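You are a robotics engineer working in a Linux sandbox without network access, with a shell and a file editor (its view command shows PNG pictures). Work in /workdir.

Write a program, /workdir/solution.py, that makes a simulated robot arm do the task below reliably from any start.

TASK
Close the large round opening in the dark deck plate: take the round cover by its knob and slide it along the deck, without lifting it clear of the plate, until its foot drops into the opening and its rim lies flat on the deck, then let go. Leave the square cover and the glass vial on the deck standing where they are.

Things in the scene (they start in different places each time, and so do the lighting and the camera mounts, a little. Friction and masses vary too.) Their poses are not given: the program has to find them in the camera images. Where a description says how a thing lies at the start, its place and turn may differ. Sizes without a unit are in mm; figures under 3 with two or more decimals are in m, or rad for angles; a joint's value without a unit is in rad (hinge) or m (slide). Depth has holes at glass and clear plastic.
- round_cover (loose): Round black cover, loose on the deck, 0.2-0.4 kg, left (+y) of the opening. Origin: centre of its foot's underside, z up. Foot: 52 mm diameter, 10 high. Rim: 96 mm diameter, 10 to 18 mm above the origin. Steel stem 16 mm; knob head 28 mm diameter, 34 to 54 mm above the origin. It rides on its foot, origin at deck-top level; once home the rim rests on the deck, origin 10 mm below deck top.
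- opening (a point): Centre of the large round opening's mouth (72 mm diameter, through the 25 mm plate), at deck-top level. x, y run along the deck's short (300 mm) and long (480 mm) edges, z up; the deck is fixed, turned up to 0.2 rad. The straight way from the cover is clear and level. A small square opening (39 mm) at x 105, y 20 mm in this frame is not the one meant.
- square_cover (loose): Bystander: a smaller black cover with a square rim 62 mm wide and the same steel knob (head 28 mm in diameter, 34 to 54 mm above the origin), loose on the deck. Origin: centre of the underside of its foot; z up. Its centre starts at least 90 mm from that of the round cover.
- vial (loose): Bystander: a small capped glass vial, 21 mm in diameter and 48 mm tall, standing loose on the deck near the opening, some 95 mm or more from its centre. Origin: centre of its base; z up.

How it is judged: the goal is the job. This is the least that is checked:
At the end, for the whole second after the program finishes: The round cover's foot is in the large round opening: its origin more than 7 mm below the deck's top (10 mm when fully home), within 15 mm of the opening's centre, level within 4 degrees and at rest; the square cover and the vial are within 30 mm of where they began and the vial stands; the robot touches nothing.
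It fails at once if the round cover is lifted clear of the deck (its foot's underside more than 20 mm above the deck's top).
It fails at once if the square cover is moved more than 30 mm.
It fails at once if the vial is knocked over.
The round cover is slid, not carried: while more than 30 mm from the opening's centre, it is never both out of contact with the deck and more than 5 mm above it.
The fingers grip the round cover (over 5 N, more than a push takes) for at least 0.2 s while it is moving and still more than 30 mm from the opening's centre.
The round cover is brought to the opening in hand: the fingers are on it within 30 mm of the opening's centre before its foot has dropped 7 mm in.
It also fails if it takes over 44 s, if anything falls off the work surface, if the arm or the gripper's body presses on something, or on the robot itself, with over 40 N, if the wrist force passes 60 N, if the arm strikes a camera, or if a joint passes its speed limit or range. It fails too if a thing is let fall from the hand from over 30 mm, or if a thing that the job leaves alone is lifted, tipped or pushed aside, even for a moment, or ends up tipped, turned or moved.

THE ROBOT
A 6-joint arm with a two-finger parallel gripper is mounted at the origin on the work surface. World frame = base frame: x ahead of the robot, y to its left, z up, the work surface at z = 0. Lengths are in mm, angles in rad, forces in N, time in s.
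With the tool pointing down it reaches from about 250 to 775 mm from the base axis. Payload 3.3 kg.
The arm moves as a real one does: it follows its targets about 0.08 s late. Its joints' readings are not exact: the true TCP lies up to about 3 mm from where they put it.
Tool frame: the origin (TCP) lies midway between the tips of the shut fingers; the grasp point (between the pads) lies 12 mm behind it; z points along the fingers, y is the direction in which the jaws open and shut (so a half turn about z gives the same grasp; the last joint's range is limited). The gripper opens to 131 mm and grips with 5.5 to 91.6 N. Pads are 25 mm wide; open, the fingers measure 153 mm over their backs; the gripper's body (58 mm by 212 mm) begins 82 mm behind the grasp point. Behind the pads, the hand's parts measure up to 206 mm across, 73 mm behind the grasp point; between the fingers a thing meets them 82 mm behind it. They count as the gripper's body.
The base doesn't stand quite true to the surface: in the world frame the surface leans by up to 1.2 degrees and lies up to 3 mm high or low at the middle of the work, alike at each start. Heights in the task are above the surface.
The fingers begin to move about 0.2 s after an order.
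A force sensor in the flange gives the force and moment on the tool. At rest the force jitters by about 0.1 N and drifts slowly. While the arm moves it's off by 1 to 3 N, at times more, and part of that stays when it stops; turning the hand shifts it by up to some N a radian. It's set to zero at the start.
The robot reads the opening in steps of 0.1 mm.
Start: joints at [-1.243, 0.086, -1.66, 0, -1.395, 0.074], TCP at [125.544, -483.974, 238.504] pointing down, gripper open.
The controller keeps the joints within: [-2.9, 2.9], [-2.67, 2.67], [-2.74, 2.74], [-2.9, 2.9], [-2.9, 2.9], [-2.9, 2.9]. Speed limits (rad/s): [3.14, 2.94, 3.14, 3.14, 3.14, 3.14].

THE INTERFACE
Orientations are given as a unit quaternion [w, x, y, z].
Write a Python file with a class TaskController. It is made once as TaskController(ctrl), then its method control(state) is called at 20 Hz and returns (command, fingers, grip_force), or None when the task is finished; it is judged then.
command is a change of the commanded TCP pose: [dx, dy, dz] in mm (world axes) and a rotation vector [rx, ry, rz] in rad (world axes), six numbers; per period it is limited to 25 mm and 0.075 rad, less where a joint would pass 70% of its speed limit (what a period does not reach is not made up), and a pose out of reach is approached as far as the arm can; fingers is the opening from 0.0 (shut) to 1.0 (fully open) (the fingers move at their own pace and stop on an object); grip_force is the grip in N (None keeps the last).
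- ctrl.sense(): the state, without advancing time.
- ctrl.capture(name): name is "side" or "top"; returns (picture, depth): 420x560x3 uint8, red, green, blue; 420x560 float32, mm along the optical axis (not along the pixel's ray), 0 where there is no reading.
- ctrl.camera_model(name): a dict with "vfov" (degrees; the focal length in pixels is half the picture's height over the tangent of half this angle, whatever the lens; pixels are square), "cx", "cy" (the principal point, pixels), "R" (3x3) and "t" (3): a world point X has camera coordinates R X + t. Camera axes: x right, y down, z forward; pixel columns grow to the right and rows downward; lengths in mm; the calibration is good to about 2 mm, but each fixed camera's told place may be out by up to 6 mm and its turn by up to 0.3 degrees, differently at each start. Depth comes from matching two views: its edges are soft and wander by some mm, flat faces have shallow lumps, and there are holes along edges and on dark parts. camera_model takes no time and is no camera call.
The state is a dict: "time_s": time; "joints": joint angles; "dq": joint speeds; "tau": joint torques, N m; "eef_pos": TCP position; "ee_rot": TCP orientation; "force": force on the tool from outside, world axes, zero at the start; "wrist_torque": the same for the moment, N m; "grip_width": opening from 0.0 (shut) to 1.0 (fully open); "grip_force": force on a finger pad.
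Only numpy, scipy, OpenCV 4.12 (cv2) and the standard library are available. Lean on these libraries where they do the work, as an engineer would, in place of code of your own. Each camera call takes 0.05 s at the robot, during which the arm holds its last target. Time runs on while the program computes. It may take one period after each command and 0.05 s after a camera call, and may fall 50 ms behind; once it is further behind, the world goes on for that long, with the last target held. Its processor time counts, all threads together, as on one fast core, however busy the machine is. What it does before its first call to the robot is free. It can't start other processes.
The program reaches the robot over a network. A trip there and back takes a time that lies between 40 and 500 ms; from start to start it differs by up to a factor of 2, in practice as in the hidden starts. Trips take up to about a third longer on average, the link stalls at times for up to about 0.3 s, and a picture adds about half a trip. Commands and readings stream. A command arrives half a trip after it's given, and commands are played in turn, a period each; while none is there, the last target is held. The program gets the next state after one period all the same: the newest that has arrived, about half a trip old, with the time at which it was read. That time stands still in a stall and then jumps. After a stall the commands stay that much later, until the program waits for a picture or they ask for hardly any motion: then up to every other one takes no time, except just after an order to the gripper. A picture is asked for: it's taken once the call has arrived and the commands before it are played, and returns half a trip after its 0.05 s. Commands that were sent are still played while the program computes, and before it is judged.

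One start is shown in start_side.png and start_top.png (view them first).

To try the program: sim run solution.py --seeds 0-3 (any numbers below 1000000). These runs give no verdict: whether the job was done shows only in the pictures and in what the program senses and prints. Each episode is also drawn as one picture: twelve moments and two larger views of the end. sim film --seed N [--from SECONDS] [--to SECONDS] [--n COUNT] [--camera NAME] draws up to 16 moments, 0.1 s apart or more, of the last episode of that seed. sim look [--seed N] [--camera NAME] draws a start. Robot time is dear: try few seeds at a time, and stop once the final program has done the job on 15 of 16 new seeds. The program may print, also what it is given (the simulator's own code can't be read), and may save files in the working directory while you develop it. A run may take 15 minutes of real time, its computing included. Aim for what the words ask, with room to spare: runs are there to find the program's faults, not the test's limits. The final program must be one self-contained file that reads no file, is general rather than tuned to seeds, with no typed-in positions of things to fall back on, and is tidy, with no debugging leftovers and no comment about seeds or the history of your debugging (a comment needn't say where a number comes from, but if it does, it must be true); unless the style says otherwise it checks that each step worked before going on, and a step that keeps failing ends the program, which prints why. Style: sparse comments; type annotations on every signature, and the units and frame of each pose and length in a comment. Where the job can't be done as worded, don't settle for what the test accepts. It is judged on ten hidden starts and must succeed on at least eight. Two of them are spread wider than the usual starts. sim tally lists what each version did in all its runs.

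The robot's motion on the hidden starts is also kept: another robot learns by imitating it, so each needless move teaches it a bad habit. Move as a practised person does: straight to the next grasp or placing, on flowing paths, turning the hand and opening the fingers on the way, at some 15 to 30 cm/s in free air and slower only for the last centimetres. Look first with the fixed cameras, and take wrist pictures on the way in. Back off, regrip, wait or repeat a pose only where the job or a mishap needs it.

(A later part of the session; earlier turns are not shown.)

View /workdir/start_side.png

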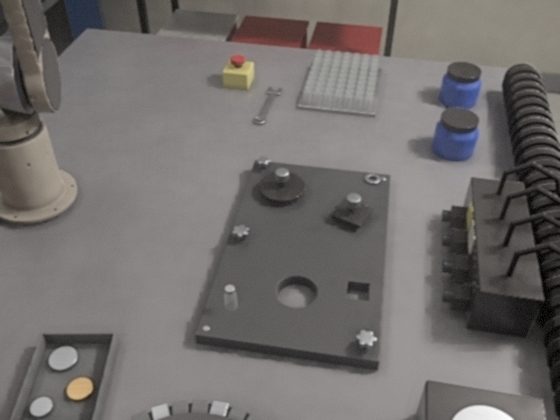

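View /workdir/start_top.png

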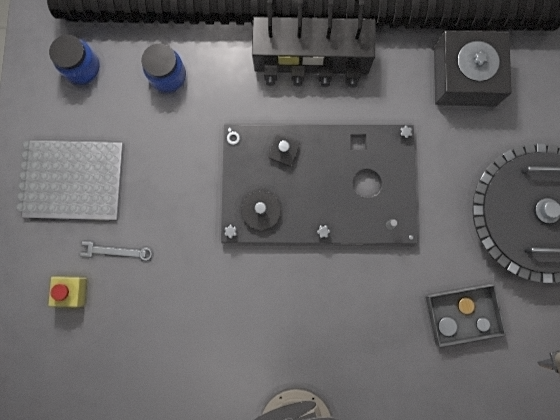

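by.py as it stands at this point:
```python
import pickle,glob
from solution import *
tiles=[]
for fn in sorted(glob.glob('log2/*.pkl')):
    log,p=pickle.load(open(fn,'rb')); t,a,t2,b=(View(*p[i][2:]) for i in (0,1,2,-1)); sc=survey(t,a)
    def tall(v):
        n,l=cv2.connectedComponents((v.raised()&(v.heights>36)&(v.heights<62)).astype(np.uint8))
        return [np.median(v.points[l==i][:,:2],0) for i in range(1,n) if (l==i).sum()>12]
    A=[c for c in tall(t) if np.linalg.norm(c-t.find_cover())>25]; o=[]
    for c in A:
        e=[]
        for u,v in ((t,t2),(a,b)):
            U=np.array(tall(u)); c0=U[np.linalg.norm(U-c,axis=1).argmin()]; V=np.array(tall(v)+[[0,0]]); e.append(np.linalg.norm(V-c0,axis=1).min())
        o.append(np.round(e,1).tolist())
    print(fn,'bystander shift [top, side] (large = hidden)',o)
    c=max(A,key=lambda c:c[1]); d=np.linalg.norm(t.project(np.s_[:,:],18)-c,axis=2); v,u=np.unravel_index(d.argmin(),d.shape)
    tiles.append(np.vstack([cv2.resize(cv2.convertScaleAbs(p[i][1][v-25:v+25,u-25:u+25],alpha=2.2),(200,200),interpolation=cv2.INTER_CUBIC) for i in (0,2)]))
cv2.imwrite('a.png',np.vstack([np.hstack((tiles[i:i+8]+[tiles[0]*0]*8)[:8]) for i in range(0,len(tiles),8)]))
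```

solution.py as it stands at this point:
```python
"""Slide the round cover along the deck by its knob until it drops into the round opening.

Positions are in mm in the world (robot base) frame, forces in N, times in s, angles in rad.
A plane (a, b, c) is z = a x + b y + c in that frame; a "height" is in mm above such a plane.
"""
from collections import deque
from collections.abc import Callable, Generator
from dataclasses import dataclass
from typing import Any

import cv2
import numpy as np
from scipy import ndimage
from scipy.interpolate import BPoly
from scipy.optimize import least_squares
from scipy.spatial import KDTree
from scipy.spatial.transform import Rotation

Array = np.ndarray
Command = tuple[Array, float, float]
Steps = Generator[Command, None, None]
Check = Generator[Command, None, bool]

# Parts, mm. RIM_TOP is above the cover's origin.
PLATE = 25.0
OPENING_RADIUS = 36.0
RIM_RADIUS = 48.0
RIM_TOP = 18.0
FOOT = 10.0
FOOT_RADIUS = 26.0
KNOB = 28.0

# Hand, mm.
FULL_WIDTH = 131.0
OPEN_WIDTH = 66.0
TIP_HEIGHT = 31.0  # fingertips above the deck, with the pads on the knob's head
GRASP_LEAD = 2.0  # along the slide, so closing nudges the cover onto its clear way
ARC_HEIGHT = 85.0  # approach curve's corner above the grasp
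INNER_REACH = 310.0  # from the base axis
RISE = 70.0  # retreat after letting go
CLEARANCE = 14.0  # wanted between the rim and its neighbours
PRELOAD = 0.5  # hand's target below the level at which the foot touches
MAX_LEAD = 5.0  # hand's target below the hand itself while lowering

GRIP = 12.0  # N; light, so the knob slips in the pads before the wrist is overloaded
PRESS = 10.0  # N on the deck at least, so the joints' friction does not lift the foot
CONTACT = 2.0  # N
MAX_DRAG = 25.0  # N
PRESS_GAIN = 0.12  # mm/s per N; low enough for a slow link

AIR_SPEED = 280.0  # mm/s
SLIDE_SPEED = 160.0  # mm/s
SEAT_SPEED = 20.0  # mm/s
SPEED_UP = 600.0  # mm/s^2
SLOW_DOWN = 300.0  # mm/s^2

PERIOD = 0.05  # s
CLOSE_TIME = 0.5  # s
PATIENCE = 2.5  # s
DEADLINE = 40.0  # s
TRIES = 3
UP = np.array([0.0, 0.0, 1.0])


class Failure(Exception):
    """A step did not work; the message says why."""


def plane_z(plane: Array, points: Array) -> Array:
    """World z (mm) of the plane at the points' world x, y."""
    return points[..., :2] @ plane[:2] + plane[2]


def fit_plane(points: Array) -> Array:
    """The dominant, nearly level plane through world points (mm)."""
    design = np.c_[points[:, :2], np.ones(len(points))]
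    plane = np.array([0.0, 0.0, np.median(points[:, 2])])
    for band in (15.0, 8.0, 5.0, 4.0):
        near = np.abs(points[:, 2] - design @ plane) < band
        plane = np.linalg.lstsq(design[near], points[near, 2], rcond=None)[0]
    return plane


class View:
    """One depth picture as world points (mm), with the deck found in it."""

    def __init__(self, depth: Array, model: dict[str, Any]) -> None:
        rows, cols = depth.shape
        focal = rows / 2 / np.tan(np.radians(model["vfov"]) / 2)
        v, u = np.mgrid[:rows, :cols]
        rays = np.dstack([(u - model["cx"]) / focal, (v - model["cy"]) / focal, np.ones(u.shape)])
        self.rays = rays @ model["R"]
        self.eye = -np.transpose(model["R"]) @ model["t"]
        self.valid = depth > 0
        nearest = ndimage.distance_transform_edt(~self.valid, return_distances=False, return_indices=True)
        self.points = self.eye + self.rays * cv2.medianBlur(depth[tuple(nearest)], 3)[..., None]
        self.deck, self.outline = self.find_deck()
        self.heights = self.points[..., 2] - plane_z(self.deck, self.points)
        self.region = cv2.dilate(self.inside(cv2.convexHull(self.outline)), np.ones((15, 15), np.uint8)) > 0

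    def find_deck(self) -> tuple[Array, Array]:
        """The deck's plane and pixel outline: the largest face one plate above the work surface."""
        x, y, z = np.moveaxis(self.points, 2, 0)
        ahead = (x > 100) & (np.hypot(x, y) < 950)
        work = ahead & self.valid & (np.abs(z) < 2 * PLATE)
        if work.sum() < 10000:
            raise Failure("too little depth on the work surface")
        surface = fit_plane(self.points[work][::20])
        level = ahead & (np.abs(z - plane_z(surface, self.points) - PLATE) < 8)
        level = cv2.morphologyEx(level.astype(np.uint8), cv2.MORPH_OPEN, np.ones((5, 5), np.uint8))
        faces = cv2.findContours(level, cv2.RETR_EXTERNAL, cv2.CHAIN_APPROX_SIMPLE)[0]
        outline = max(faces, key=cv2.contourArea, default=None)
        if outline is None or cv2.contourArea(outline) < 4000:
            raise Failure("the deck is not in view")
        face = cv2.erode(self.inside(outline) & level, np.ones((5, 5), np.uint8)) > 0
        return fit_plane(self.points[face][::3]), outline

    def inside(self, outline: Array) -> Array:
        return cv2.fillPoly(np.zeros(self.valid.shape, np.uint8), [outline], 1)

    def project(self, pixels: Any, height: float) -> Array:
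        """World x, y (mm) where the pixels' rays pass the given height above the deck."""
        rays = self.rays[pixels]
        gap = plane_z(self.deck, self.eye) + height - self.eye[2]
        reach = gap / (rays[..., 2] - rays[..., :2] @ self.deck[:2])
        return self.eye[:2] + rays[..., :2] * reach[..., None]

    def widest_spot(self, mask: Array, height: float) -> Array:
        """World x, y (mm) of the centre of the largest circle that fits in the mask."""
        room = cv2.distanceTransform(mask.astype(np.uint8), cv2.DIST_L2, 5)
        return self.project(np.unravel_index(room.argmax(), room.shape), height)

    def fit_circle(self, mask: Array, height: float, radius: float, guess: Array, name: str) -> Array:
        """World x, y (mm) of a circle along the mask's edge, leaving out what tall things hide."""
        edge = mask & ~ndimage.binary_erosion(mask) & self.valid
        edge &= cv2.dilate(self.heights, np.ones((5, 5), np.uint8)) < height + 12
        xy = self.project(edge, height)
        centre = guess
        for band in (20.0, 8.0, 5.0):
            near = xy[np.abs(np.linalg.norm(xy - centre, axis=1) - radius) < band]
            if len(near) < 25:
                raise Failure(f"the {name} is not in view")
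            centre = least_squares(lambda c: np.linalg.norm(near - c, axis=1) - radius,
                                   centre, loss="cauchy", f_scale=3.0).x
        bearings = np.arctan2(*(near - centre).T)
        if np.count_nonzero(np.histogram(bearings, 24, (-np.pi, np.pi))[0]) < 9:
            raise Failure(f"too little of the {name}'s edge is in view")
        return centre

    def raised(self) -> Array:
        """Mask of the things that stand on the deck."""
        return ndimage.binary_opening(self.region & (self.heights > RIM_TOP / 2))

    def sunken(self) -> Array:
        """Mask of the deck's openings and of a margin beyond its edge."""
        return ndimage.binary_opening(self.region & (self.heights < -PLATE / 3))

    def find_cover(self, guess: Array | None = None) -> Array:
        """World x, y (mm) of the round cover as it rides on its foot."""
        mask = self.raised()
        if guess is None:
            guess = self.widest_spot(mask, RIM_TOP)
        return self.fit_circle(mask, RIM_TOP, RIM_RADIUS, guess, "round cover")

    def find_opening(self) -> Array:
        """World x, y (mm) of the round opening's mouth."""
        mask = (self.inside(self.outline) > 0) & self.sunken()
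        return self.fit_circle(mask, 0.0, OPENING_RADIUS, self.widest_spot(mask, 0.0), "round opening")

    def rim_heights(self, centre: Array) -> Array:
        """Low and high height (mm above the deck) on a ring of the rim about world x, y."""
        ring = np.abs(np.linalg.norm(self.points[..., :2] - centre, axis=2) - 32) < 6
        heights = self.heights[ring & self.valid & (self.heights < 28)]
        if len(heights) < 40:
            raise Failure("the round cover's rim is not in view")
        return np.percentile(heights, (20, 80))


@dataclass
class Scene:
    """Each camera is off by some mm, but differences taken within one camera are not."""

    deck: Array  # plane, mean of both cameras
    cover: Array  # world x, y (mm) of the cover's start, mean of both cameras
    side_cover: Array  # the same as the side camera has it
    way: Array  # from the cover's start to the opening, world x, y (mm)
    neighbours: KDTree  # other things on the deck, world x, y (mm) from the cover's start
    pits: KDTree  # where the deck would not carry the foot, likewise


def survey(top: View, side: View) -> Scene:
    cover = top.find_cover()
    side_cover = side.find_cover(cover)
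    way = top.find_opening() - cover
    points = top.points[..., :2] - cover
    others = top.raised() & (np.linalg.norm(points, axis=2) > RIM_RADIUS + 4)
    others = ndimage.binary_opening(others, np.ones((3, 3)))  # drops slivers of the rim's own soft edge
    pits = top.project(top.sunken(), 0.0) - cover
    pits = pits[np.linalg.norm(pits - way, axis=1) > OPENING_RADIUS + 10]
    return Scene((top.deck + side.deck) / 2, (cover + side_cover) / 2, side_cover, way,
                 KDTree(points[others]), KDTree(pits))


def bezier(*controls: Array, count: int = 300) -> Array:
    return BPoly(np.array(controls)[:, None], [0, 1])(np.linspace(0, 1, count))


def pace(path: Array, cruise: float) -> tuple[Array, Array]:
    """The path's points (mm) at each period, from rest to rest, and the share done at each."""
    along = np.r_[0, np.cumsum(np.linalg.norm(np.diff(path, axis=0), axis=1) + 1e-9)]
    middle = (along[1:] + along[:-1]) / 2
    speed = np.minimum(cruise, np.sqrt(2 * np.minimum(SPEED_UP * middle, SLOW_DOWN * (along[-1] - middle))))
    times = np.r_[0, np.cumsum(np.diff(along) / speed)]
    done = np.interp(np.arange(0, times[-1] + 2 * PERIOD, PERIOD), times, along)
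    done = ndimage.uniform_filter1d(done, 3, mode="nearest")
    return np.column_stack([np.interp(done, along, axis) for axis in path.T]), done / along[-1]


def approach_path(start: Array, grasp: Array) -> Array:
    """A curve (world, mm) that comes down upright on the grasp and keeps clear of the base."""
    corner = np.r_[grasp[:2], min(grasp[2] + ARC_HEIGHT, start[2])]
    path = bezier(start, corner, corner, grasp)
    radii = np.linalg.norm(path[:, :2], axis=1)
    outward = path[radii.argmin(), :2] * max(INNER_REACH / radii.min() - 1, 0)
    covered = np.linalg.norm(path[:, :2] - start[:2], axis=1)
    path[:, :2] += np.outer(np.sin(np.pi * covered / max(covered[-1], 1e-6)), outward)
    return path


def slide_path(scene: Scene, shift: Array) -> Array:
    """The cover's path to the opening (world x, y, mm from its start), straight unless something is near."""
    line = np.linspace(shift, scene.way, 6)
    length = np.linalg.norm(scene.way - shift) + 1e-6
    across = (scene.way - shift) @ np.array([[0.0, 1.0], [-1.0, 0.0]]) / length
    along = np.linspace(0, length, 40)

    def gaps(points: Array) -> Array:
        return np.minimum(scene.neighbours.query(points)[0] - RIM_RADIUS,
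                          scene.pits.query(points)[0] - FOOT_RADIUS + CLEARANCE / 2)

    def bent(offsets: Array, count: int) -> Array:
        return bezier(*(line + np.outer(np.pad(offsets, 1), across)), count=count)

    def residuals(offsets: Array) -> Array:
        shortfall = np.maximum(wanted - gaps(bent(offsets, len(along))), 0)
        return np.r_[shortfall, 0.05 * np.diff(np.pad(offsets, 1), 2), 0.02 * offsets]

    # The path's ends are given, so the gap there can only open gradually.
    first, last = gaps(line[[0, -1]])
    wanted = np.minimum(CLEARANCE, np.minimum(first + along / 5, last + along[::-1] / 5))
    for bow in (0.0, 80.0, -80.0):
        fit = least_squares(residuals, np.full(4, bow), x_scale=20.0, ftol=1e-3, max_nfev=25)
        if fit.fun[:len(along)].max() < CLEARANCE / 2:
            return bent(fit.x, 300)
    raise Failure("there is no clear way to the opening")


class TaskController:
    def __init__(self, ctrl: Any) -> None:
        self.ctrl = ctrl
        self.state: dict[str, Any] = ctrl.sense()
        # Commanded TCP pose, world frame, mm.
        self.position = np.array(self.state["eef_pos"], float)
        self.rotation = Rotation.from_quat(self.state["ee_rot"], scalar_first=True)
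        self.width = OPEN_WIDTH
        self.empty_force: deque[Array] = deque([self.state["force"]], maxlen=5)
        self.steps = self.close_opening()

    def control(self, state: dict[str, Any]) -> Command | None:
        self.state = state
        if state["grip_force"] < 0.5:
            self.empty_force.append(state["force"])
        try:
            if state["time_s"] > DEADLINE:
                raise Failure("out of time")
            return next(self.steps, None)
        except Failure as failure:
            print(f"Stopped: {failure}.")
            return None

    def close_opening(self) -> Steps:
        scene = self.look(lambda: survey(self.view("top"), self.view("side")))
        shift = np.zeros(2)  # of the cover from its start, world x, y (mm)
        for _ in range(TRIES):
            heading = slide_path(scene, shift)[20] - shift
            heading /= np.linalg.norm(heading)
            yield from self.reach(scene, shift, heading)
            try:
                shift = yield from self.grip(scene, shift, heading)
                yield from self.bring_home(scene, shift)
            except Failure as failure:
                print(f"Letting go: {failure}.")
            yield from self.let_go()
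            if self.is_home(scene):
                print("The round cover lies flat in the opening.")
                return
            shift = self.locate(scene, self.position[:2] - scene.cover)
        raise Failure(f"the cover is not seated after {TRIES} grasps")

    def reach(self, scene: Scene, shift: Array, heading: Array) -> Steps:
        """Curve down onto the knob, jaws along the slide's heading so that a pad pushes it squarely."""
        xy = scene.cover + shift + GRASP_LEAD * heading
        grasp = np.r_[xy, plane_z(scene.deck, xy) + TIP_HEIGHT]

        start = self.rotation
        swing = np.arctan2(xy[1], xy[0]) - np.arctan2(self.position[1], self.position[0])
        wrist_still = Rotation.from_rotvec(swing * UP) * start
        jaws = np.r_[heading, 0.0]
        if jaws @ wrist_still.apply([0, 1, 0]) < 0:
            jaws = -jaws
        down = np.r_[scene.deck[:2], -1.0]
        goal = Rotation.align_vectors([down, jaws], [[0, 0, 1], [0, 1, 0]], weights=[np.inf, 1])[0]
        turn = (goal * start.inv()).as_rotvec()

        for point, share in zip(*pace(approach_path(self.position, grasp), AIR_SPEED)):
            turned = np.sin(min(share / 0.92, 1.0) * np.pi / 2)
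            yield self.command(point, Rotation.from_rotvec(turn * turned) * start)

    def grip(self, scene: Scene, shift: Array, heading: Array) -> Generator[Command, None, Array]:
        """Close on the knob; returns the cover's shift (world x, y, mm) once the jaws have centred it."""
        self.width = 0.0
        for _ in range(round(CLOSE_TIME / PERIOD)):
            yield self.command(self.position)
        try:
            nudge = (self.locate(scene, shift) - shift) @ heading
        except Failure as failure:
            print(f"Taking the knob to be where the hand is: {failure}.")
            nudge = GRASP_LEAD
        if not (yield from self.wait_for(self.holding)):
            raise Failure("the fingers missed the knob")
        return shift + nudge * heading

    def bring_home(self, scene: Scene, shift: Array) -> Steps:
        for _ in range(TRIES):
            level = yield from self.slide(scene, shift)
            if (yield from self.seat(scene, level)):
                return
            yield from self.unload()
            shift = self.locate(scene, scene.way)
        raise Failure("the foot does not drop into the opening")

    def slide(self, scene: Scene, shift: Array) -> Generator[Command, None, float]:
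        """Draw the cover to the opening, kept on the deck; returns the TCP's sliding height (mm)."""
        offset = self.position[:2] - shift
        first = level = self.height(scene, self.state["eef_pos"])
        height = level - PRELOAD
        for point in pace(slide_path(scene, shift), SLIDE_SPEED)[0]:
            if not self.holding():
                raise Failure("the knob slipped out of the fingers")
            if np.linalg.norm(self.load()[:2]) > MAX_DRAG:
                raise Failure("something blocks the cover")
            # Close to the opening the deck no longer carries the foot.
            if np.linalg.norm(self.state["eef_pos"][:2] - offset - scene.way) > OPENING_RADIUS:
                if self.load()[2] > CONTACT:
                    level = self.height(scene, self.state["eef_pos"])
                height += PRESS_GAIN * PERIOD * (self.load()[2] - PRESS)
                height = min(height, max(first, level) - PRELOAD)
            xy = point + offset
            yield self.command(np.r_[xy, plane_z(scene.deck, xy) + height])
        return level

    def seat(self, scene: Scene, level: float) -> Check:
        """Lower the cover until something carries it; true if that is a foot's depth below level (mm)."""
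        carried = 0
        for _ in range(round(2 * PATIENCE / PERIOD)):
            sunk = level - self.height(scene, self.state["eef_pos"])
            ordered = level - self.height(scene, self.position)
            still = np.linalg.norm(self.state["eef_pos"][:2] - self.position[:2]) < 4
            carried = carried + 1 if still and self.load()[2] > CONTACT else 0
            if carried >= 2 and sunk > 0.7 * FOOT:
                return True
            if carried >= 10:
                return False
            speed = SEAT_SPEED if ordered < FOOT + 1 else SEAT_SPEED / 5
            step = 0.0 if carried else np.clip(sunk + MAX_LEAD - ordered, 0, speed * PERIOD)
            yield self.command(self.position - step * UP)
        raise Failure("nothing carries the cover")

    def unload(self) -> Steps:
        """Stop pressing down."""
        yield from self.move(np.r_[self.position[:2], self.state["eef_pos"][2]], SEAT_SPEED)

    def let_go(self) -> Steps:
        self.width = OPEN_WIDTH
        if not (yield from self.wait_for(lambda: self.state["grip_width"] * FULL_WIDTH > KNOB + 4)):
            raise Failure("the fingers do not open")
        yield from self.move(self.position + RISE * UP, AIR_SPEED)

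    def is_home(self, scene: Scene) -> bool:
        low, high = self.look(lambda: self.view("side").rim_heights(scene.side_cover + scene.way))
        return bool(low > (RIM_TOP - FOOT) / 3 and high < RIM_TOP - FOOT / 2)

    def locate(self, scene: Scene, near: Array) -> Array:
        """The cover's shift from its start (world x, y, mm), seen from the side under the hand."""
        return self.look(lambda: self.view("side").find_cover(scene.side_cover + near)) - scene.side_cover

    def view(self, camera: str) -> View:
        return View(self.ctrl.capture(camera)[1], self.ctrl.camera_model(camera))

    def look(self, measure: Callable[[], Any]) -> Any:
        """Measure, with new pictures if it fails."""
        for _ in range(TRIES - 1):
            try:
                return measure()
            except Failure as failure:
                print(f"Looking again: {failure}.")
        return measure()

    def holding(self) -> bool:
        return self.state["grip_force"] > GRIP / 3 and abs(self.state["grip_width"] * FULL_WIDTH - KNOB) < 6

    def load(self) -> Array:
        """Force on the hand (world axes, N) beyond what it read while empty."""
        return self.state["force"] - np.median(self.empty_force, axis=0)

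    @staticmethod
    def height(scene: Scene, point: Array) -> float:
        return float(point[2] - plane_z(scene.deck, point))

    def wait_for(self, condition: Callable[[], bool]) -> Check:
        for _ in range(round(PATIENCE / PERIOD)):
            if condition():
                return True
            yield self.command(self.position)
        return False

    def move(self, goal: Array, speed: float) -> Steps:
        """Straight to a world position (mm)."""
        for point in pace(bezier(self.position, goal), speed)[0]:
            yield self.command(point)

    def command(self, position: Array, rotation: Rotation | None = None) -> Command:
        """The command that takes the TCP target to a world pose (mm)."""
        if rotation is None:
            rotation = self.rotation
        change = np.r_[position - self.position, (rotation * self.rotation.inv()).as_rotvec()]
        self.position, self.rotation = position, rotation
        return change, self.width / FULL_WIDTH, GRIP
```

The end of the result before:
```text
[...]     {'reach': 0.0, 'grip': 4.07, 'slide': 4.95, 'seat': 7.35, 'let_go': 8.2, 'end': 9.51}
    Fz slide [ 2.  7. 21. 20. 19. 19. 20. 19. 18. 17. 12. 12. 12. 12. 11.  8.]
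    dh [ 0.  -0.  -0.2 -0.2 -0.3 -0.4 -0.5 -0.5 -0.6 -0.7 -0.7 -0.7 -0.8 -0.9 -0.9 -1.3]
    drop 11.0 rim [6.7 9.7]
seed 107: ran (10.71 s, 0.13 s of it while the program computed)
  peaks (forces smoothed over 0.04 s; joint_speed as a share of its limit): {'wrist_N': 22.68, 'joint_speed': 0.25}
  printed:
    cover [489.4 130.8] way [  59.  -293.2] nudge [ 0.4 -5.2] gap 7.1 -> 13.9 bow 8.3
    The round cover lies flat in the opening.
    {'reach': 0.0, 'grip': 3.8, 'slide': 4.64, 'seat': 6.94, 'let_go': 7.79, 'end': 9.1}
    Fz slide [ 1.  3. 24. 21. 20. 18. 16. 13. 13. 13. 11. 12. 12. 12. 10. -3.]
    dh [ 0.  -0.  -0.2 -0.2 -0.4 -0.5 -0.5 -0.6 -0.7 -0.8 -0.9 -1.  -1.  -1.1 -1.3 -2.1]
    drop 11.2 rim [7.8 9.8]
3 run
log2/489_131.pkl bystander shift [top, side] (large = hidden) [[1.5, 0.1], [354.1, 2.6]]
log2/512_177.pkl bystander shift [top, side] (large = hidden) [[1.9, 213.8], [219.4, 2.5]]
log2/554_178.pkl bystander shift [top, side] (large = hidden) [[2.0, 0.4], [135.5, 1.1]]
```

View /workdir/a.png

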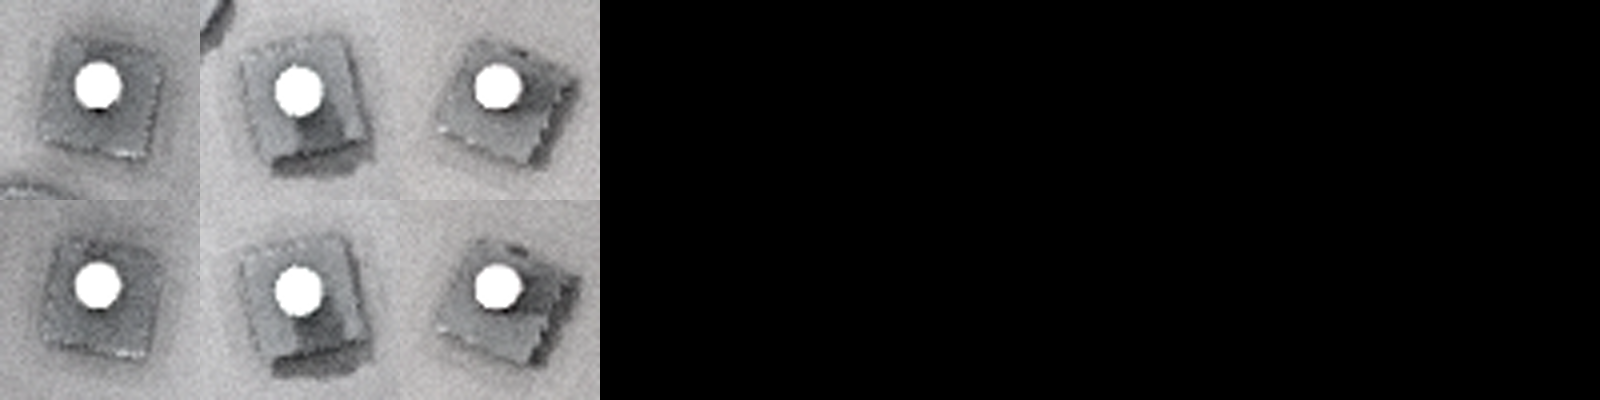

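```bash
cd /workdir; python3 - <<'E'
s=open('solution.py').read()
def rep(a,b):
    global s
    assert s.count(a)==1,a
    s=s.replace(a,b)
rep("PRESS = 10.0  # N on the deck at least, so the joints' friction does not lift the foot","PRESS = 10.0  # N sought on the deck, so the joints' friction does not lift the foot")
rep('''    def is_home(self, scene: Scene) -> bool:
''','''    def is_home(self, scene: Scene) -> bool:
        """Whether the rim lies over the opening, a foot's depth down all round."""
''')
rep('''def bezier(*controls: Array, count: int = 300) -> Array:
''','''def bezier(*controls: Array, count: int = 300) -> Array:
    """Points along a Bezier curve, in the control points' units and frame."""
''')
rep('''    def height(scene: Scene, point: Array) -> float:
''','''    def height(scene: Scene, point: Array) -> float:
        """Of a world point above the deck, mm."""
''')
open('solution.py','w').write(s)
E
sed -n '165,420p' solution.py; awk 'length>120' solution.py; python3 -m pyflakes solution.py
rm log2/*; cat solution.py tail.py > dbg.py; sim run dbg.py --seeds 200-207 | grep -v -e drawn -e "^    dh"; python3 by.py
```

View /workdir/a.png

```text
    def find_opening(self) -> Array:
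        """World x, y (mm) of the round opening's mouth."""
        mask = (self.inside(self.outline) > 0) & self.sunken()
        return self.fit_circle(mask, 0.0, OPENING_RADIUS, self.widest_spot(mask, 0.0), "round opening")

    def rim_heights(self, centre: Array) -> Array:
        """Low and high height (mm above the deck) on a ring of the rim about world x, y."""
        ring = np.abs(np.linalg.norm(self.points[..., :2] - centre, axis=2) - 32) < 6
        heights = self.heights[ring & self.valid & (self.heights < 28)]
        if len(heights) < 40:
            raise Failure("the round cover's rim is not in view")
        return np.percentile(heights, (20, 80))


@dataclass
class Scene:
    """Each camera is off by some mm, but differences taken within one camera are not."""

    deck: Array  # plane, mean of both cameras
    cover: Array  # world x, y (mm) of the cover's start, mean of both cameras
    side_cover: Array  # the same as the side camera has it
    way: Array  # from the cover's start to the opening, world x, y (mm)
    neighbours: KDTree  # other things on the deck, world x, y (mm) from the cover's start
    pits: KDTree  # where the deck would not carry the foot, likewise


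def survey(top: View, side: View) -> Scene:
    cover = top.find_cover()
    side_cover = side.find_cover(cover)
    way = top.find_opening() - cover
    points = top.points[..., :2] - cover
    others = top.raised() & (np.linalg.norm(points, axis=2) > RIM_RADIUS + 4)
    others = ndimage.binary_opening(others, np.ones((3, 3)))  # drops slivers of the rim's own soft edge
    pits = top.project(top.sunken(), 0.0) - cover
    pits = pits[np.linalg.norm(pits - way, axis=1) > OPENING_RADIUS + 10]
    return Scene((top.deck + side.deck) / 2, (cover + side_cover) / 2, side_cover, way,
                 KDTree(points[others]), KDTree(pits))


def bezier(*controls: Array, count: int = 300) -> Array:
    """Points along a Bezier curve, in the control points' units and frame."""
    return BPoly(np.array(controls)[:, None], [0, 1])(np.linspace(0, 1, count))


def pace(path: Array, cruise: float) -> tuple[Array, Array]:
    """The path's points (mm) at each period, from rest to rest, and the share done at each."""
    along = np.r_[0, np.cumsum(np.linalg.norm(np.diff(path, axis=0), axis=1) + 1e-9)]
    middle = (along[1:] + along[:-1]) / 2
    speed = np.minimum(cruise, np.sqrt(2 * np.minimum(SPEED_UP * middle, SLOW_DOWN * (along[-1] - middle))))
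    times = np.r_[0, np.cumsum(np.diff(along) / speed)]
    done = np.interp(np.arange(0, times[-1] + 2 * PERIOD, PERIOD), times, along)
    done = ndimage.uniform_filter1d(done, 3, mode="nearest")
    return np.column_stack([np.interp(done, along, axis) for axis in path.T]), done / along[-1]


def approach_path(start: Array, grasp: Array) -> Array:
    """A curve (world, mm) that comes down upright on the grasp and keeps clear of the base."""
    corner = np.r_[grasp[:2], min(grasp[2] + ARC_HEIGHT, start[2])]
    path = bezier(start, corner, corner, grasp)
    radii = np.linalg.norm(path[:, :2], axis=1)
    outward = path[radii.argmin(), :2] * max(INNER_REACH / radii.min() - 1, 0)
    covered = np.linalg.norm(path[:, :2] - start[:2], axis=1)
    path[:, :2] += np.outer(np.sin(np.pi * covered / max(covered[-1], 1e-6)), outward)
    return path


def slide_path(scene: Scene, shift: Array) -> Array:
    """The cover's path to the opening (world x, y, mm from its start), straight unless something is near."""
    line = np.linspace(shift, scene.way, 6)
    length = np.linalg.norm(scene.way - shift) + 1e-6
    across = (scene.way - shift) @ np.array([[0.0, 1.0], [-1.0, 0.0]]) / length
    along = np.linspace(0, length, 40)

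    def gaps(points: Array) -> Array:
        return np.minimum(scene.neighbours.query(points)[0] - RIM_RADIUS,
                          scene.pits.query(points)[0] - FOOT_RADIUS + CLEARANCE / 2)

    def bent(offsets: Array, count: int) -> Array:
        return bezier(*(line + np.outer(np.pad(offsets, 1), across)), count=count)

    def residuals(offsets: Array) -> Array:
        shortfall = np.maximum(wanted - gaps(bent(offsets, len(along))), 0)
        return np.r_[shortfall, 0.05 * np.diff(np.pad(offsets, 1), 2), 0.02 * offsets]

    # The path's ends are given, so the gap there can only open gradually.
    first, last = gaps(line[[0, -1]])
    wanted = np.minimum(CLEARANCE, np.minimum(first + along / 5, last + along[::-1] / 5))
    for bow in (0.0, 80.0, -80.0):
        fit = least_squares(residuals, np.full(4, bow), x_scale=20.0, ftol=1e-3, max_nfev=25)
        if fit.fun[:len(along)].max() < CLEARANCE / 2:
            return bent(fit.x, 300)
    raise Failure("there is no clear way to the opening")


class TaskController:
    def __init__(self, ctrl: Any) -> None:
        self.ctrl = ctrl
        self.state: dict[str, Any] = ctrl.sense()
        # Commanded TCP pose, world frame, mm.
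        self.position = np.array(self.state["eef_pos"], float)
        self.rotation = Rotation.from_quat(self.state["ee_rot"], scalar_first=True)
        self.width = OPEN_WIDTH
        self.empty_force: deque[Array] = deque([self.state["force"]], maxlen=5)
        self.steps = self.close_opening()

    def control(self, state: dict[str, Any]) -> Command | None:
        self.state = state
        if state["grip_force"] < 0.5:
            self.empty_force.append(state["force"])
        try:
            if state["time_s"] > DEADLINE:
                raise Failure("out of time")
            return next(self.steps, None)
        except Failure as failure:
            print(f"Stopped: {failure}.")
            return None

    def close_opening(self) -> Steps:
        scene = self.look(lambda: survey(self.view("top"), self.view("side")))
        shift = np.zeros(2)  # of the cover from its start, world x, y (mm)
        for _ in range(TRIES):
            heading = slide_path(scene, shift)[20] - shift
            heading /= np.linalg.norm(heading)
            yield from self.reach(scene, shift, heading)
            try:
                shift = yield from self.grip(scene, shift, heading)
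                yield from self.bring_home(scene, shift)
            except Failure as failure:
                print(f"Letting go: {failure}.")
            yield from self.let_go()
            if self.is_home(scene):
                print("The round cover lies flat in the opening.")
                return
            shift = self.locate(scene, self.position[:2] - scene.cover)
        raise Failure(f"the cover is not seated after {TRIES} grasps")

    def reach(self, scene: Scene, shift: Array, heading: Array) -> Steps:
        """Curve down onto the knob, jaws along the slide's heading so that a pad pushes it squarely."""
        xy = scene.cover + shift + GRASP_LEAD * heading
        grasp = np.r_[xy, plane_z(scene.deck, xy) + TIP_HEIGHT]

        start = self.rotation
        swing = np.arctan2(xy[1], xy[0]) - np.arctan2(self.position[1], self.position[0])
        wrist_still = Rotation.from_rotvec(swing * UP) * start
        jaws = np.r_[heading, 0.0]
        if jaws @ wrist_still.apply([0, 1, 0]) < 0:
            jaws = -jaws
        down = np.r_[scene.deck[:2], -1.0]
        goal = Rotation.align_vectors([down, jaws], [[0, 0, 1], [0, 1, 0]], weights=[np.inf, 1])[0]
        turn = (goal * start.inv()).as_rotvec()

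        for point, share in zip(*pace(approach_path(self.position, grasp), AIR_SPEED)):
            turned = np.sin(min(share / 0.92, 1.0) * np.pi / 2)
            yield self.command(point, Rotation.from_rotvec(turn * turned) * start)

    def grip(self, scene: Scene, shift: Array, heading: Array) -> Generator[Command, None, Array]:
        """Close on the knob; returns the cover's shift (world x, y, mm) once the jaws have centred it."""
        self.width = 0.0
        for _ in range(round(CLOSE_TIME / PERIOD)):
            yield self.command(self.position)
        try:
            nudge = (self.locate(scene, shift) - shift) @ heading
        except Failure as failure:
            print(f"Taking the knob to be where the hand is: {failure}.")
            nudge = GRASP_LEAD
        if not (yield from self.wait_for(self.holding)):
            raise Failure("the fingers missed the knob")
        return shift + nudge * heading

    def bring_home(self, scene: Scene, shift: Array) -> Steps:
        for _ in range(TRIES):
            level = yield from self.slide(scene, shift)
            if (yield from self.seat(scene, level)):
                return
            yield from self.unload()
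            shift = self.locate(scene, scene.way)
        raise Failure("the foot does not drop into the opening")

    def slide(self, scene: Scene, shift: Array) -> Generator[Command, None, float]:
        """Draw the cover to the opening, kept on the deck; returns the TCP's sliding height (mm)."""
        offset = self.position[:2] - shift
        first = level = self.height(scene, self.state["eef_pos"])
        height = level - PRELOAD
        for point in pace(slide_path(scene, shift), SLIDE_SPEED)[0]:
            if not self.holding():
                raise Failure("the knob slipped out of the fingers")
            if np.linalg.norm(self.load()[:2]) > MAX_DRAG:
                raise Failure("something blocks the cover")
            # Close to the opening the deck no longer carries the foot.
            if np.linalg.norm(self.state["eef_pos"][:2] - offset - scene.way) > OPENING_RADIUS:
                if self.load()[2] > CONTACT:
                    level = self.height(scene, self.state["eef_pos"])
                height += PRESS_GAIN * PERIOD * (self.load()[2] - PRESS)
                height = min(height, max(first, level) - PRELOAD)
            xy = point + offset
            yield self.command(np.r_[xy, plane_z(scene.deck, xy) + height])
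        return level

    def seat(self, scene: Scene, level: float) -> Check:
        """Lower the cover until something carries it; true if that is a foot's depth below level (mm)."""
        carried = 0
        for _ in range(round(2 * PATIENCE / PERIOD)):
            sunk = level - self.height(scene, self.state["eef_pos"])
            ordered = level - self.height(scene, self.position)
            still = np.linalg.norm(self.state["eef_pos"][:2] - self.position[:2]) < 4
            carried = carried + 1 if still and self.load()[2] > CONTACT else 0
            if carried >= 2 and sunk > 0.7 * FOOT:
                return True
            if carried >= 10:
                return False
            speed = SEAT_SPEED if ordered < FOOT + 1 else SEAT_SPEED / 5
            step = 0.0 if carried else np.clip(sunk + MAX_LEAD - ordered, 0, speed * PERIOD)
            yield self.command(self.position - step * UP)
        raise Failure("nothing carries the cover")

    def unload(self) -> Steps:
        """Stop pressing down."""
        yield from self.move(np.r_[self.position[:2], self.state["eef_pos"][2]], SEAT_SPEED)

    def let_go(self) -> Steps:
        self.width = OPEN_WIDTH
        if not (yield from self.wait_for(lambda: self.state["grip_width"] * FULL_WIDTH > KNOB + 4)):
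            raise Failure("the fingers do not open")
        yield from self.move(self.position + RISE * UP, AIR_SPEED)

    def is_home(self, scene: Scene) -> bool:
        """Whether the rim lies over the opening, a foot's depth down all round."""
        low, high = self.look(lambda: self.view("side").rim_heights(scene.side_cover + scene.way))
        return bool(low > (RIM_TOP - FOOT) / 3 and high < RIM_TOP - FOOT / 2)

    def locate(self, scene: Scene, near: Array) -> Array:
        """The cover's shift from its start (world x, y, mm), seen from the side under the hand."""
        return self.look(lambda: self.view("side").find_cover(scene.side_cover + near)) - scene.side_cover

    def view(self, camera: str) -> View:
        return View(self.ctrl.capture(camera)[1], self.ctrl.camera_model(camera))

    def look(self, measure: Callable[[], Any]) -> Any:
        """Measure, with new pictures if it fails."""
        for _ in range(TRIES - 1):
            try:
                return measure()
            except Failure as failure:
                print(f"Looking again: {failure}.")
        return measure()

    def holding(self) -> bool:
        return self.state["grip_force"] > GRIP / 3 and abs(self.state["grip_width"] * FULL_WIDTH - KNOB) < 6

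    def load(self) -> Array:
        """Force on the hand (world axes, N) beyond what it read while empty."""
        return self.state["force"] - np.median(self.empty_force, axis=0)

    @staticmethod
    def height(scene: Scene, point: Array) -> float:
        """Of a world point above the deck, mm."""
seed 200: ran (10.39 s, 0.15 s of it while the program computed)
  peaks (forces smoothed over 0.04 s; joint_speed as a share of its limit): {'wrist_N': 16.43, 'joint_speed': 0.23}
  printed:
    cover [577.4 136.1] way [  48.2 -212. ] nudge [ 1.2 -5.1] gap 17.7 -> 17.7 bow 0.0
    The round cover lies flat in the opening.
    {'reach': 0.0, 'grip': 4.1, 'slide': 4.6, 'seat': 6.57, 'let_go': 7.48, 'end': 8.78}
    Fz slide [ 3.  8.  8. 14. 16. 16. 16. 15. 16. 16. 15. 11.]
    drop 10.0 rim [ 7.8 10.7]
seed 201: ran (10.76 s, 0.14 s of it while the program computed)
  peaks (forces smoothed over 0.04 s; joint_speed as a share of its limit): {'wrist_N': 23.76, 'joint_speed': 0.23}
  printed:
    cover [561.1 114. ] way [ -59.3 -236.5] nudge [0.3 1.2] gap 20.1 -> 20.1 bow 0.0
    The round cover lies flat in the opening.
    {'reach': 0.0, 'grip': 3.97, 'slide': 4.47, 'seat': 6.59, 'let_go': 7.69, 'end': 9.07}
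    Fz slide [ 3.  6. 21. 20. 20. 20. 20. 21. 21. 20. 23. 21. 22. 17.]
    drop 10.4 rim [6.7 9.3]
seed 202: ran (10.23 s, 0.14 s of it while the program computed)
  peaks (forces smoothed over 0.04 s; joint_speed as a share of its limit): {'wrist_N': 23.14, 'joint_speed': 0.22}
  printed:
    cover [548.1  67.6] way [ -84.2 -181.8] nudge [-0.3 -0.5] gap 68.3 -> 68.3 bow 0.0
    The round cover lies flat in the opening.
    {'reach': 0.0, 'grip': 3.92, 'slide': 4.76, 'seat': 6.52, 'let_go': 7.31, 'end': 8.62}
    Fz slide [ 1.  5. 21. 20. 20. 20. 20. 20. 20. 19. 14.  9.]
    drop 10.5 rim [6.7 8.7]
seed 203: ran (10.14 s, 0.14 s of it while the program computed)
  peaks (forces smoothed over 0.04 s; joint_speed as a share of its limit): {'wrist_N': 15.87, 'joint_speed': 0.2}
  printed:
    cover [663.2  40.5] way [ -61.6 -150.7] nudge [1.1 2.8] gap 49.6 -> 49.6 bow 0.0
    The round cover lies flat in the opening.
    {'reach': 0.0, 'grip': 4.02, 'slide': 4.83, 'seat': 6.38, 'let_go': 7.24, 'end': 8.53}
    Fz slide [ 1.  2. 14. 13. 14. 12. 12. 13. 11.  8. -4.]
    drop 9.9 rim [7.7 9.5]
seed 204: ran (10.42 s, 0.13 s of it while the program computed)
  peaks (forces smoothed over 0.04 s; joint_speed as a share of its limit): {'wrist_N': 23.51, 'joint_speed': 0.24}
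  printed:
    cover [551.1 166.8] way [  17.5 -190.2] nudge [ 0.5 -6. ] gap 31.3 -> 31.3 bow 0.0
    The round cover lies flat in the opening.
    {'reach': 0.0, 'grip': 4.12, 'slide': 4.95, 'seat': 6.61, 'let_go': 7.41, 'end': 8.7}
    Fz slide [ 2.  2. 23. 22. 21. 21. 22. 21. 20. 16. 11.]
    drop 10.0 rim [7.3 9.6]
seed 205: ran (10.17 s, 0.19 s of it while the program computed)
  peaks (forces smoothed over 0.04 s; joint_speed as a share of its limit): {'wrist_N': 22.38, 'joint_speed': 0.22}
  printed:
    cover [563.7  25.4] way [-104.5 -181.4] nudge [0.9 1.6] gap 38.2 -> 38.2 bow 0.0
    The round cover lies flat in the opening.
    {'reach': 0.0, 'grip': 3.72, 'slide': 4.63, 'seat': 6.43, 'let_go': 7.28, 'end': 8.57}
    Fz slide [ 2.  6. 21. 21. 21. 20. 20. 22. 21. 21. 18. 11.]
    drop 10.6 rim [6.6 8.8]
seed 206: ran (10.62 s, 0.08 s of it while the program computed)
  peaks (forces smoothed over 0.04 s; joint_speed as a share of its limit): {'wrist_N': 23.26, 'joint_speed': 0.23}
  printed:
    cover [577.3 134.9] way [  30.7 -265.1] nudge [ 0.3 -2.3] gap 32.8 -> 32.8 bow 0.0
    The round cover lies flat in the opening.
    {'reach': 0.0, 'grip': 4.01, 'slide': 4.52, 'seat': 6.92, 'let_go': 7.72, 'end': 9.03}
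    Fz slide [-0.  4. 15. 23. 21. 22. 19. 16. 15. 14. 15. 16. 15. 11. -3.]
    drop 10.5 rim [6.8 8.8]
seed 207: ran (10.18 s, 0.07 s of it while the program computed)
  peaks (forces smoothed over 0.04 s; joint_speed as a share of its limit): {'wrist_N': 20.78, 'joint_speed': 0.23}
  printed:
    cover [481.3  16.4] way [  98.8 -237.6] nudge [ 0.7 -1.7] gap 17.9 -> 17.9 bow 0.0
    The round cover lies flat in the opening.
    {'reach': 0.0, 'grip': 3.42, 'slide': 4.26, 'seat': 6.36, 'let_go': 7.21, 'end': 8.52}
    Fz slide [ 5. 11. 19. 17. 18. 19. 21. 21. 20. 20. 19. 19. 15.  8.]
    drop 10.1 rim [8.  9.5]
8 run
log2/481_16.pkl bystander shift [top, side] (large = hidden) [[1.2, 2.0], [347.5, 0.7]]
log2/548_68.pkl bystander shift [top, side] (large = hidden) [[2.1, 137.9], [119.2, 1.4]]
log2/551_167.pkl bystander shift [top, side] (large = hidden) [[2.4, 0.9], [358.9, 0.7]]
log2/561_114.pkl bystander shift [top, side] (large = hidden) [[1.8, 224.9], [296.4, 2.7]]
log2/564_25.pkl bystander shift [top, side] (large = hidden) [[0.4, 208.5], [235.3, 0.8]]
log2/577_135.pkl bystander shift [top, side] (large = hidden) [[1.7, 0.7], [352.3, 0.7]]
log2/577_136.pkl bystander shift [top, side] (large = hidden) [[2.0, 0.9], [307.0, 0.8]]
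log2/663_41.pkl bystander shift [top, side] (large = hidden) [[1.5, 167.8], [279.4, 0.3]]
```

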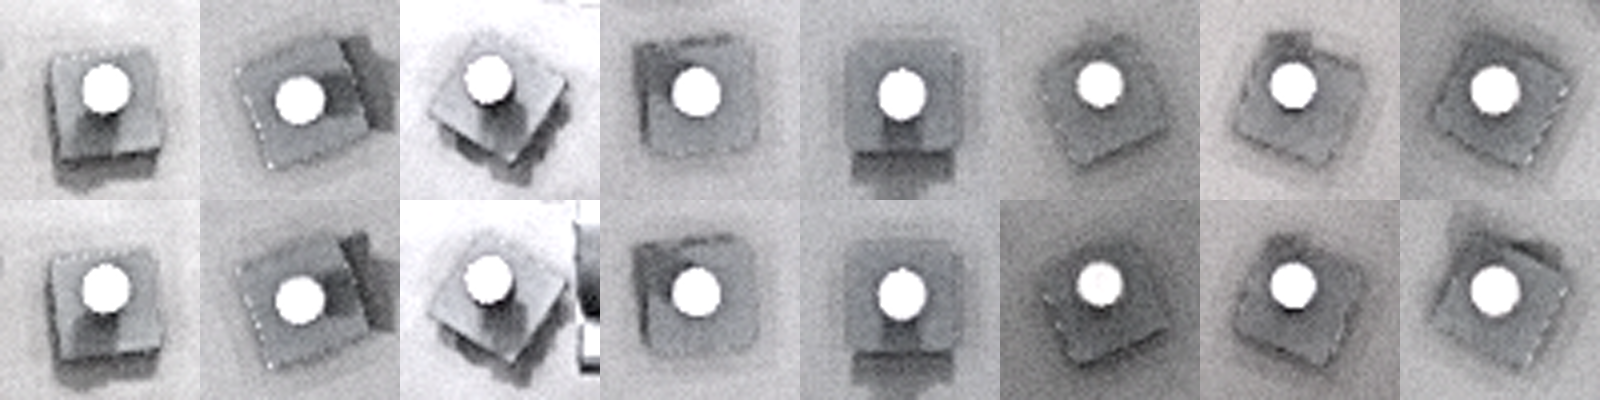

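```bash
cd /workdir; sim run solution.py --seeds 300-307 | tee out.txt | grep -v drawn; python3 - <<'E'
import re,cv2,numpy as np
f=re.findall(r'picture: (\S+)',open('out.txt').read()); T=[]
for x in f:
    im=cv2.imread(x); a=cv2.resize(im[0:225,0:300],(600,450))[110:440,110:480]; T.append(np.vstack([a,im[675+110:675+440,710:1080]]))
cv2.imwrite('a.png',np.vstack([np.hstack(T[:4]),np.hstack(T[4:])]))
E
sim tally
```

View /workdir/a.png

```text
seed 300: ran (8.87 s, 0.13 s of it while the program computed)
  peaks (forces smoothed over 0.04 s; joint_speed as a share of its limit): {'wrist_N': 21.63, 'joint_speed': 0.2}
  printed:
    The round cover lies flat in the opening.
seed 301: ran (9.15 s, 0.14 s of it while the program computed)
  peaks (forces smoothed over 0.04 s; joint_speed as a share of its limit): {'wrist_N': 22.5, 'joint_speed': 0.19}
  printed:
    The round cover lies flat in the opening.
seed 302: ran (10.3 s, 0.13 s of it while the program computed)
  peaks (forces smoothed over 0.04 s; joint_speed as a share of its limit): {'wrist_N': 15.99, 'joint_speed': 0.23}
  printed:
    The round cover lies flat in the opening.
seed 303: ran (9.4 s, 0.13 s of it while the program computed)
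  peaks (forces smoothed over 0.04 s; joint_speed as a share of its limit): {'wrist_N': 23.13, 'joint_speed': 0.2}
  printed:
    The round cover lies flat in the opening.
seed 304: ran (10.85 s, 0.08 s of it while the program computed)
  peaks (forces smoothed over 0.04 s; joint_speed as a share of its limit): {'wrist_N': 22.68, 'joint_speed': 0.27}
  printed:
    The round cover lies flat in the opening.
seed 305: ran (10.09 s, 0.08 s of it while the program computed)
  peaks (forces smoothed over 0.04 s; joint_speed as a share of its limit): {'wrist_N': 23.24, 'joint_speed': 0.23}
  printed:
    The round cover lies flat in the opening.
seed 306: ran (9.36 s, 0.12 s of it while the program computed)
  peaks (forces smoothed over 0.04 s; joint_speed as a share of its limit): {'wrist_N': 19.9, 'joint_speed': 0.23}
  printed:
    The round cover lies flat in the opening.
seed 307: ran (10.42 s, 0.09 s of it while the program computed)
  peaks (forces smoothed over 0.04 s; joint_speed as a share of its limit): {'wrist_N': 21.24, 'joint_speed': 0.26}
  printed:
    The round cover lies flat in the opening.
8 run
version 1, grab.py: 6 runs, on seeds 0-5; peak wrist force 0 N, highest fall 0 mm, largest shift of a thing to be left alone 0 mm
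version 2, exp.py: 2 runs, on seeds 0-1; peak wrist force 19 N, highest fall 0 mm, largest shift of a thing to be left alone 0 mm
version 3, dbg.py: 4 runs, on seeds 1-4; peak wrist force 25 N, highest fall 0 mm, largest shift of a thing to be left alone 0 mm
version 4, dbg.py: 4 runs, on seeds 5-8; peak wrist force 28 N, highest fall 0 mm, largest shift of a thing to be left alone 0 mm
version 5, dbg.py: 3 runs, on seeds 9-11; peak wrist force 25 N, highest fall 0 mm, largest shift of a thing to be left alone 0 mm
version 6, fault.py: 1 runs, on seeds 6; peak wrist force 18 N, highest fall 0 mm, largest shift of a thing to be left alone 0 mm
version 7, fault2.py: 1 runs, on seeds 7; peak wrist force 24 N, highest fall 0 mm, largest shift of a thing to be left alone 0 mm
version 8, dbg.py: 8 runs, on seeds 100-107; peak wrist force 24 N, highest fall 0 mm, largest shift of a thing to be left alone 4 mm
version 9, dbg.py: 3 runs, on seeds 105-107; peak wrist force 24 N, highest fall 0 mm, largest shift of a thing to be left alone 0 mm
version 10, dbg.py: 8 runs, on seeds 200-207; peak wrist force 24 N, highest fall 0 mm, largest shift of a thing to be left alone 0 mm
version 11, solution.py as it stands: 8 runs, on seeds 300-307; peak wrist force 23 N, highest fall 0 mm, largest shift of a thing to be left alone 0 mm
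```

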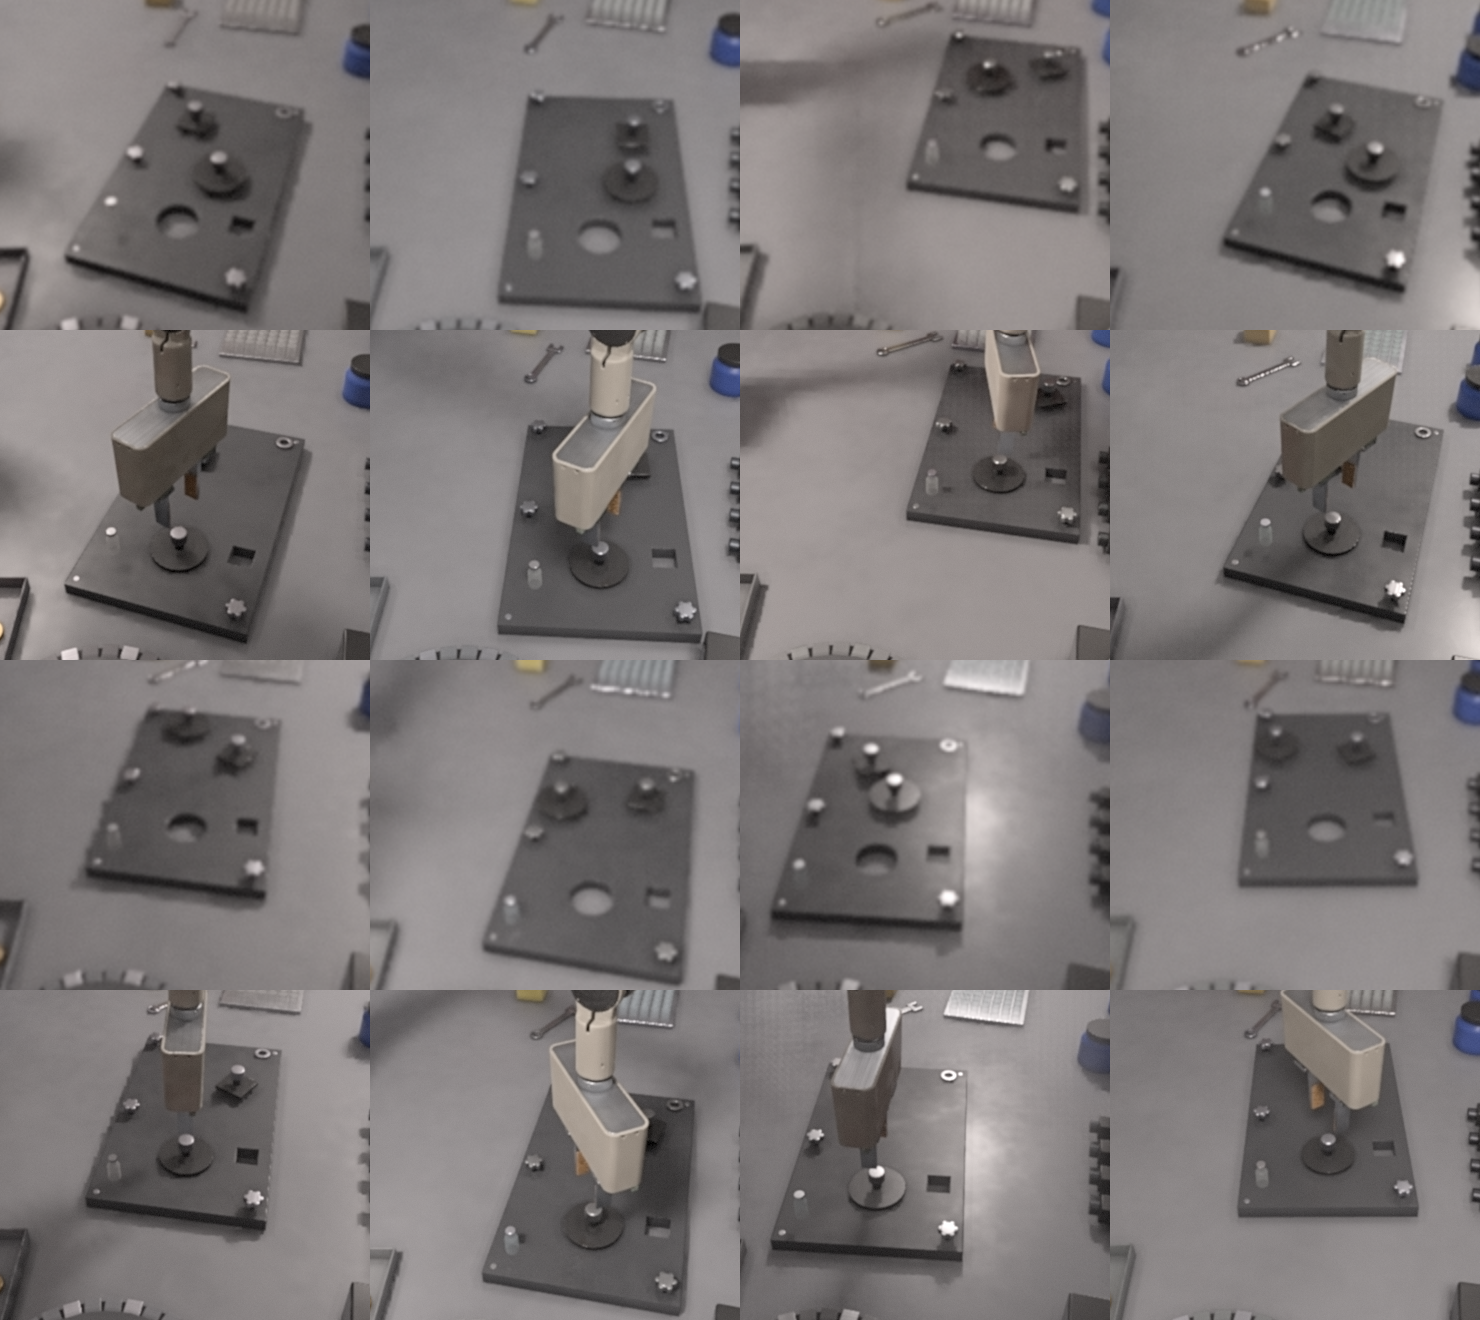

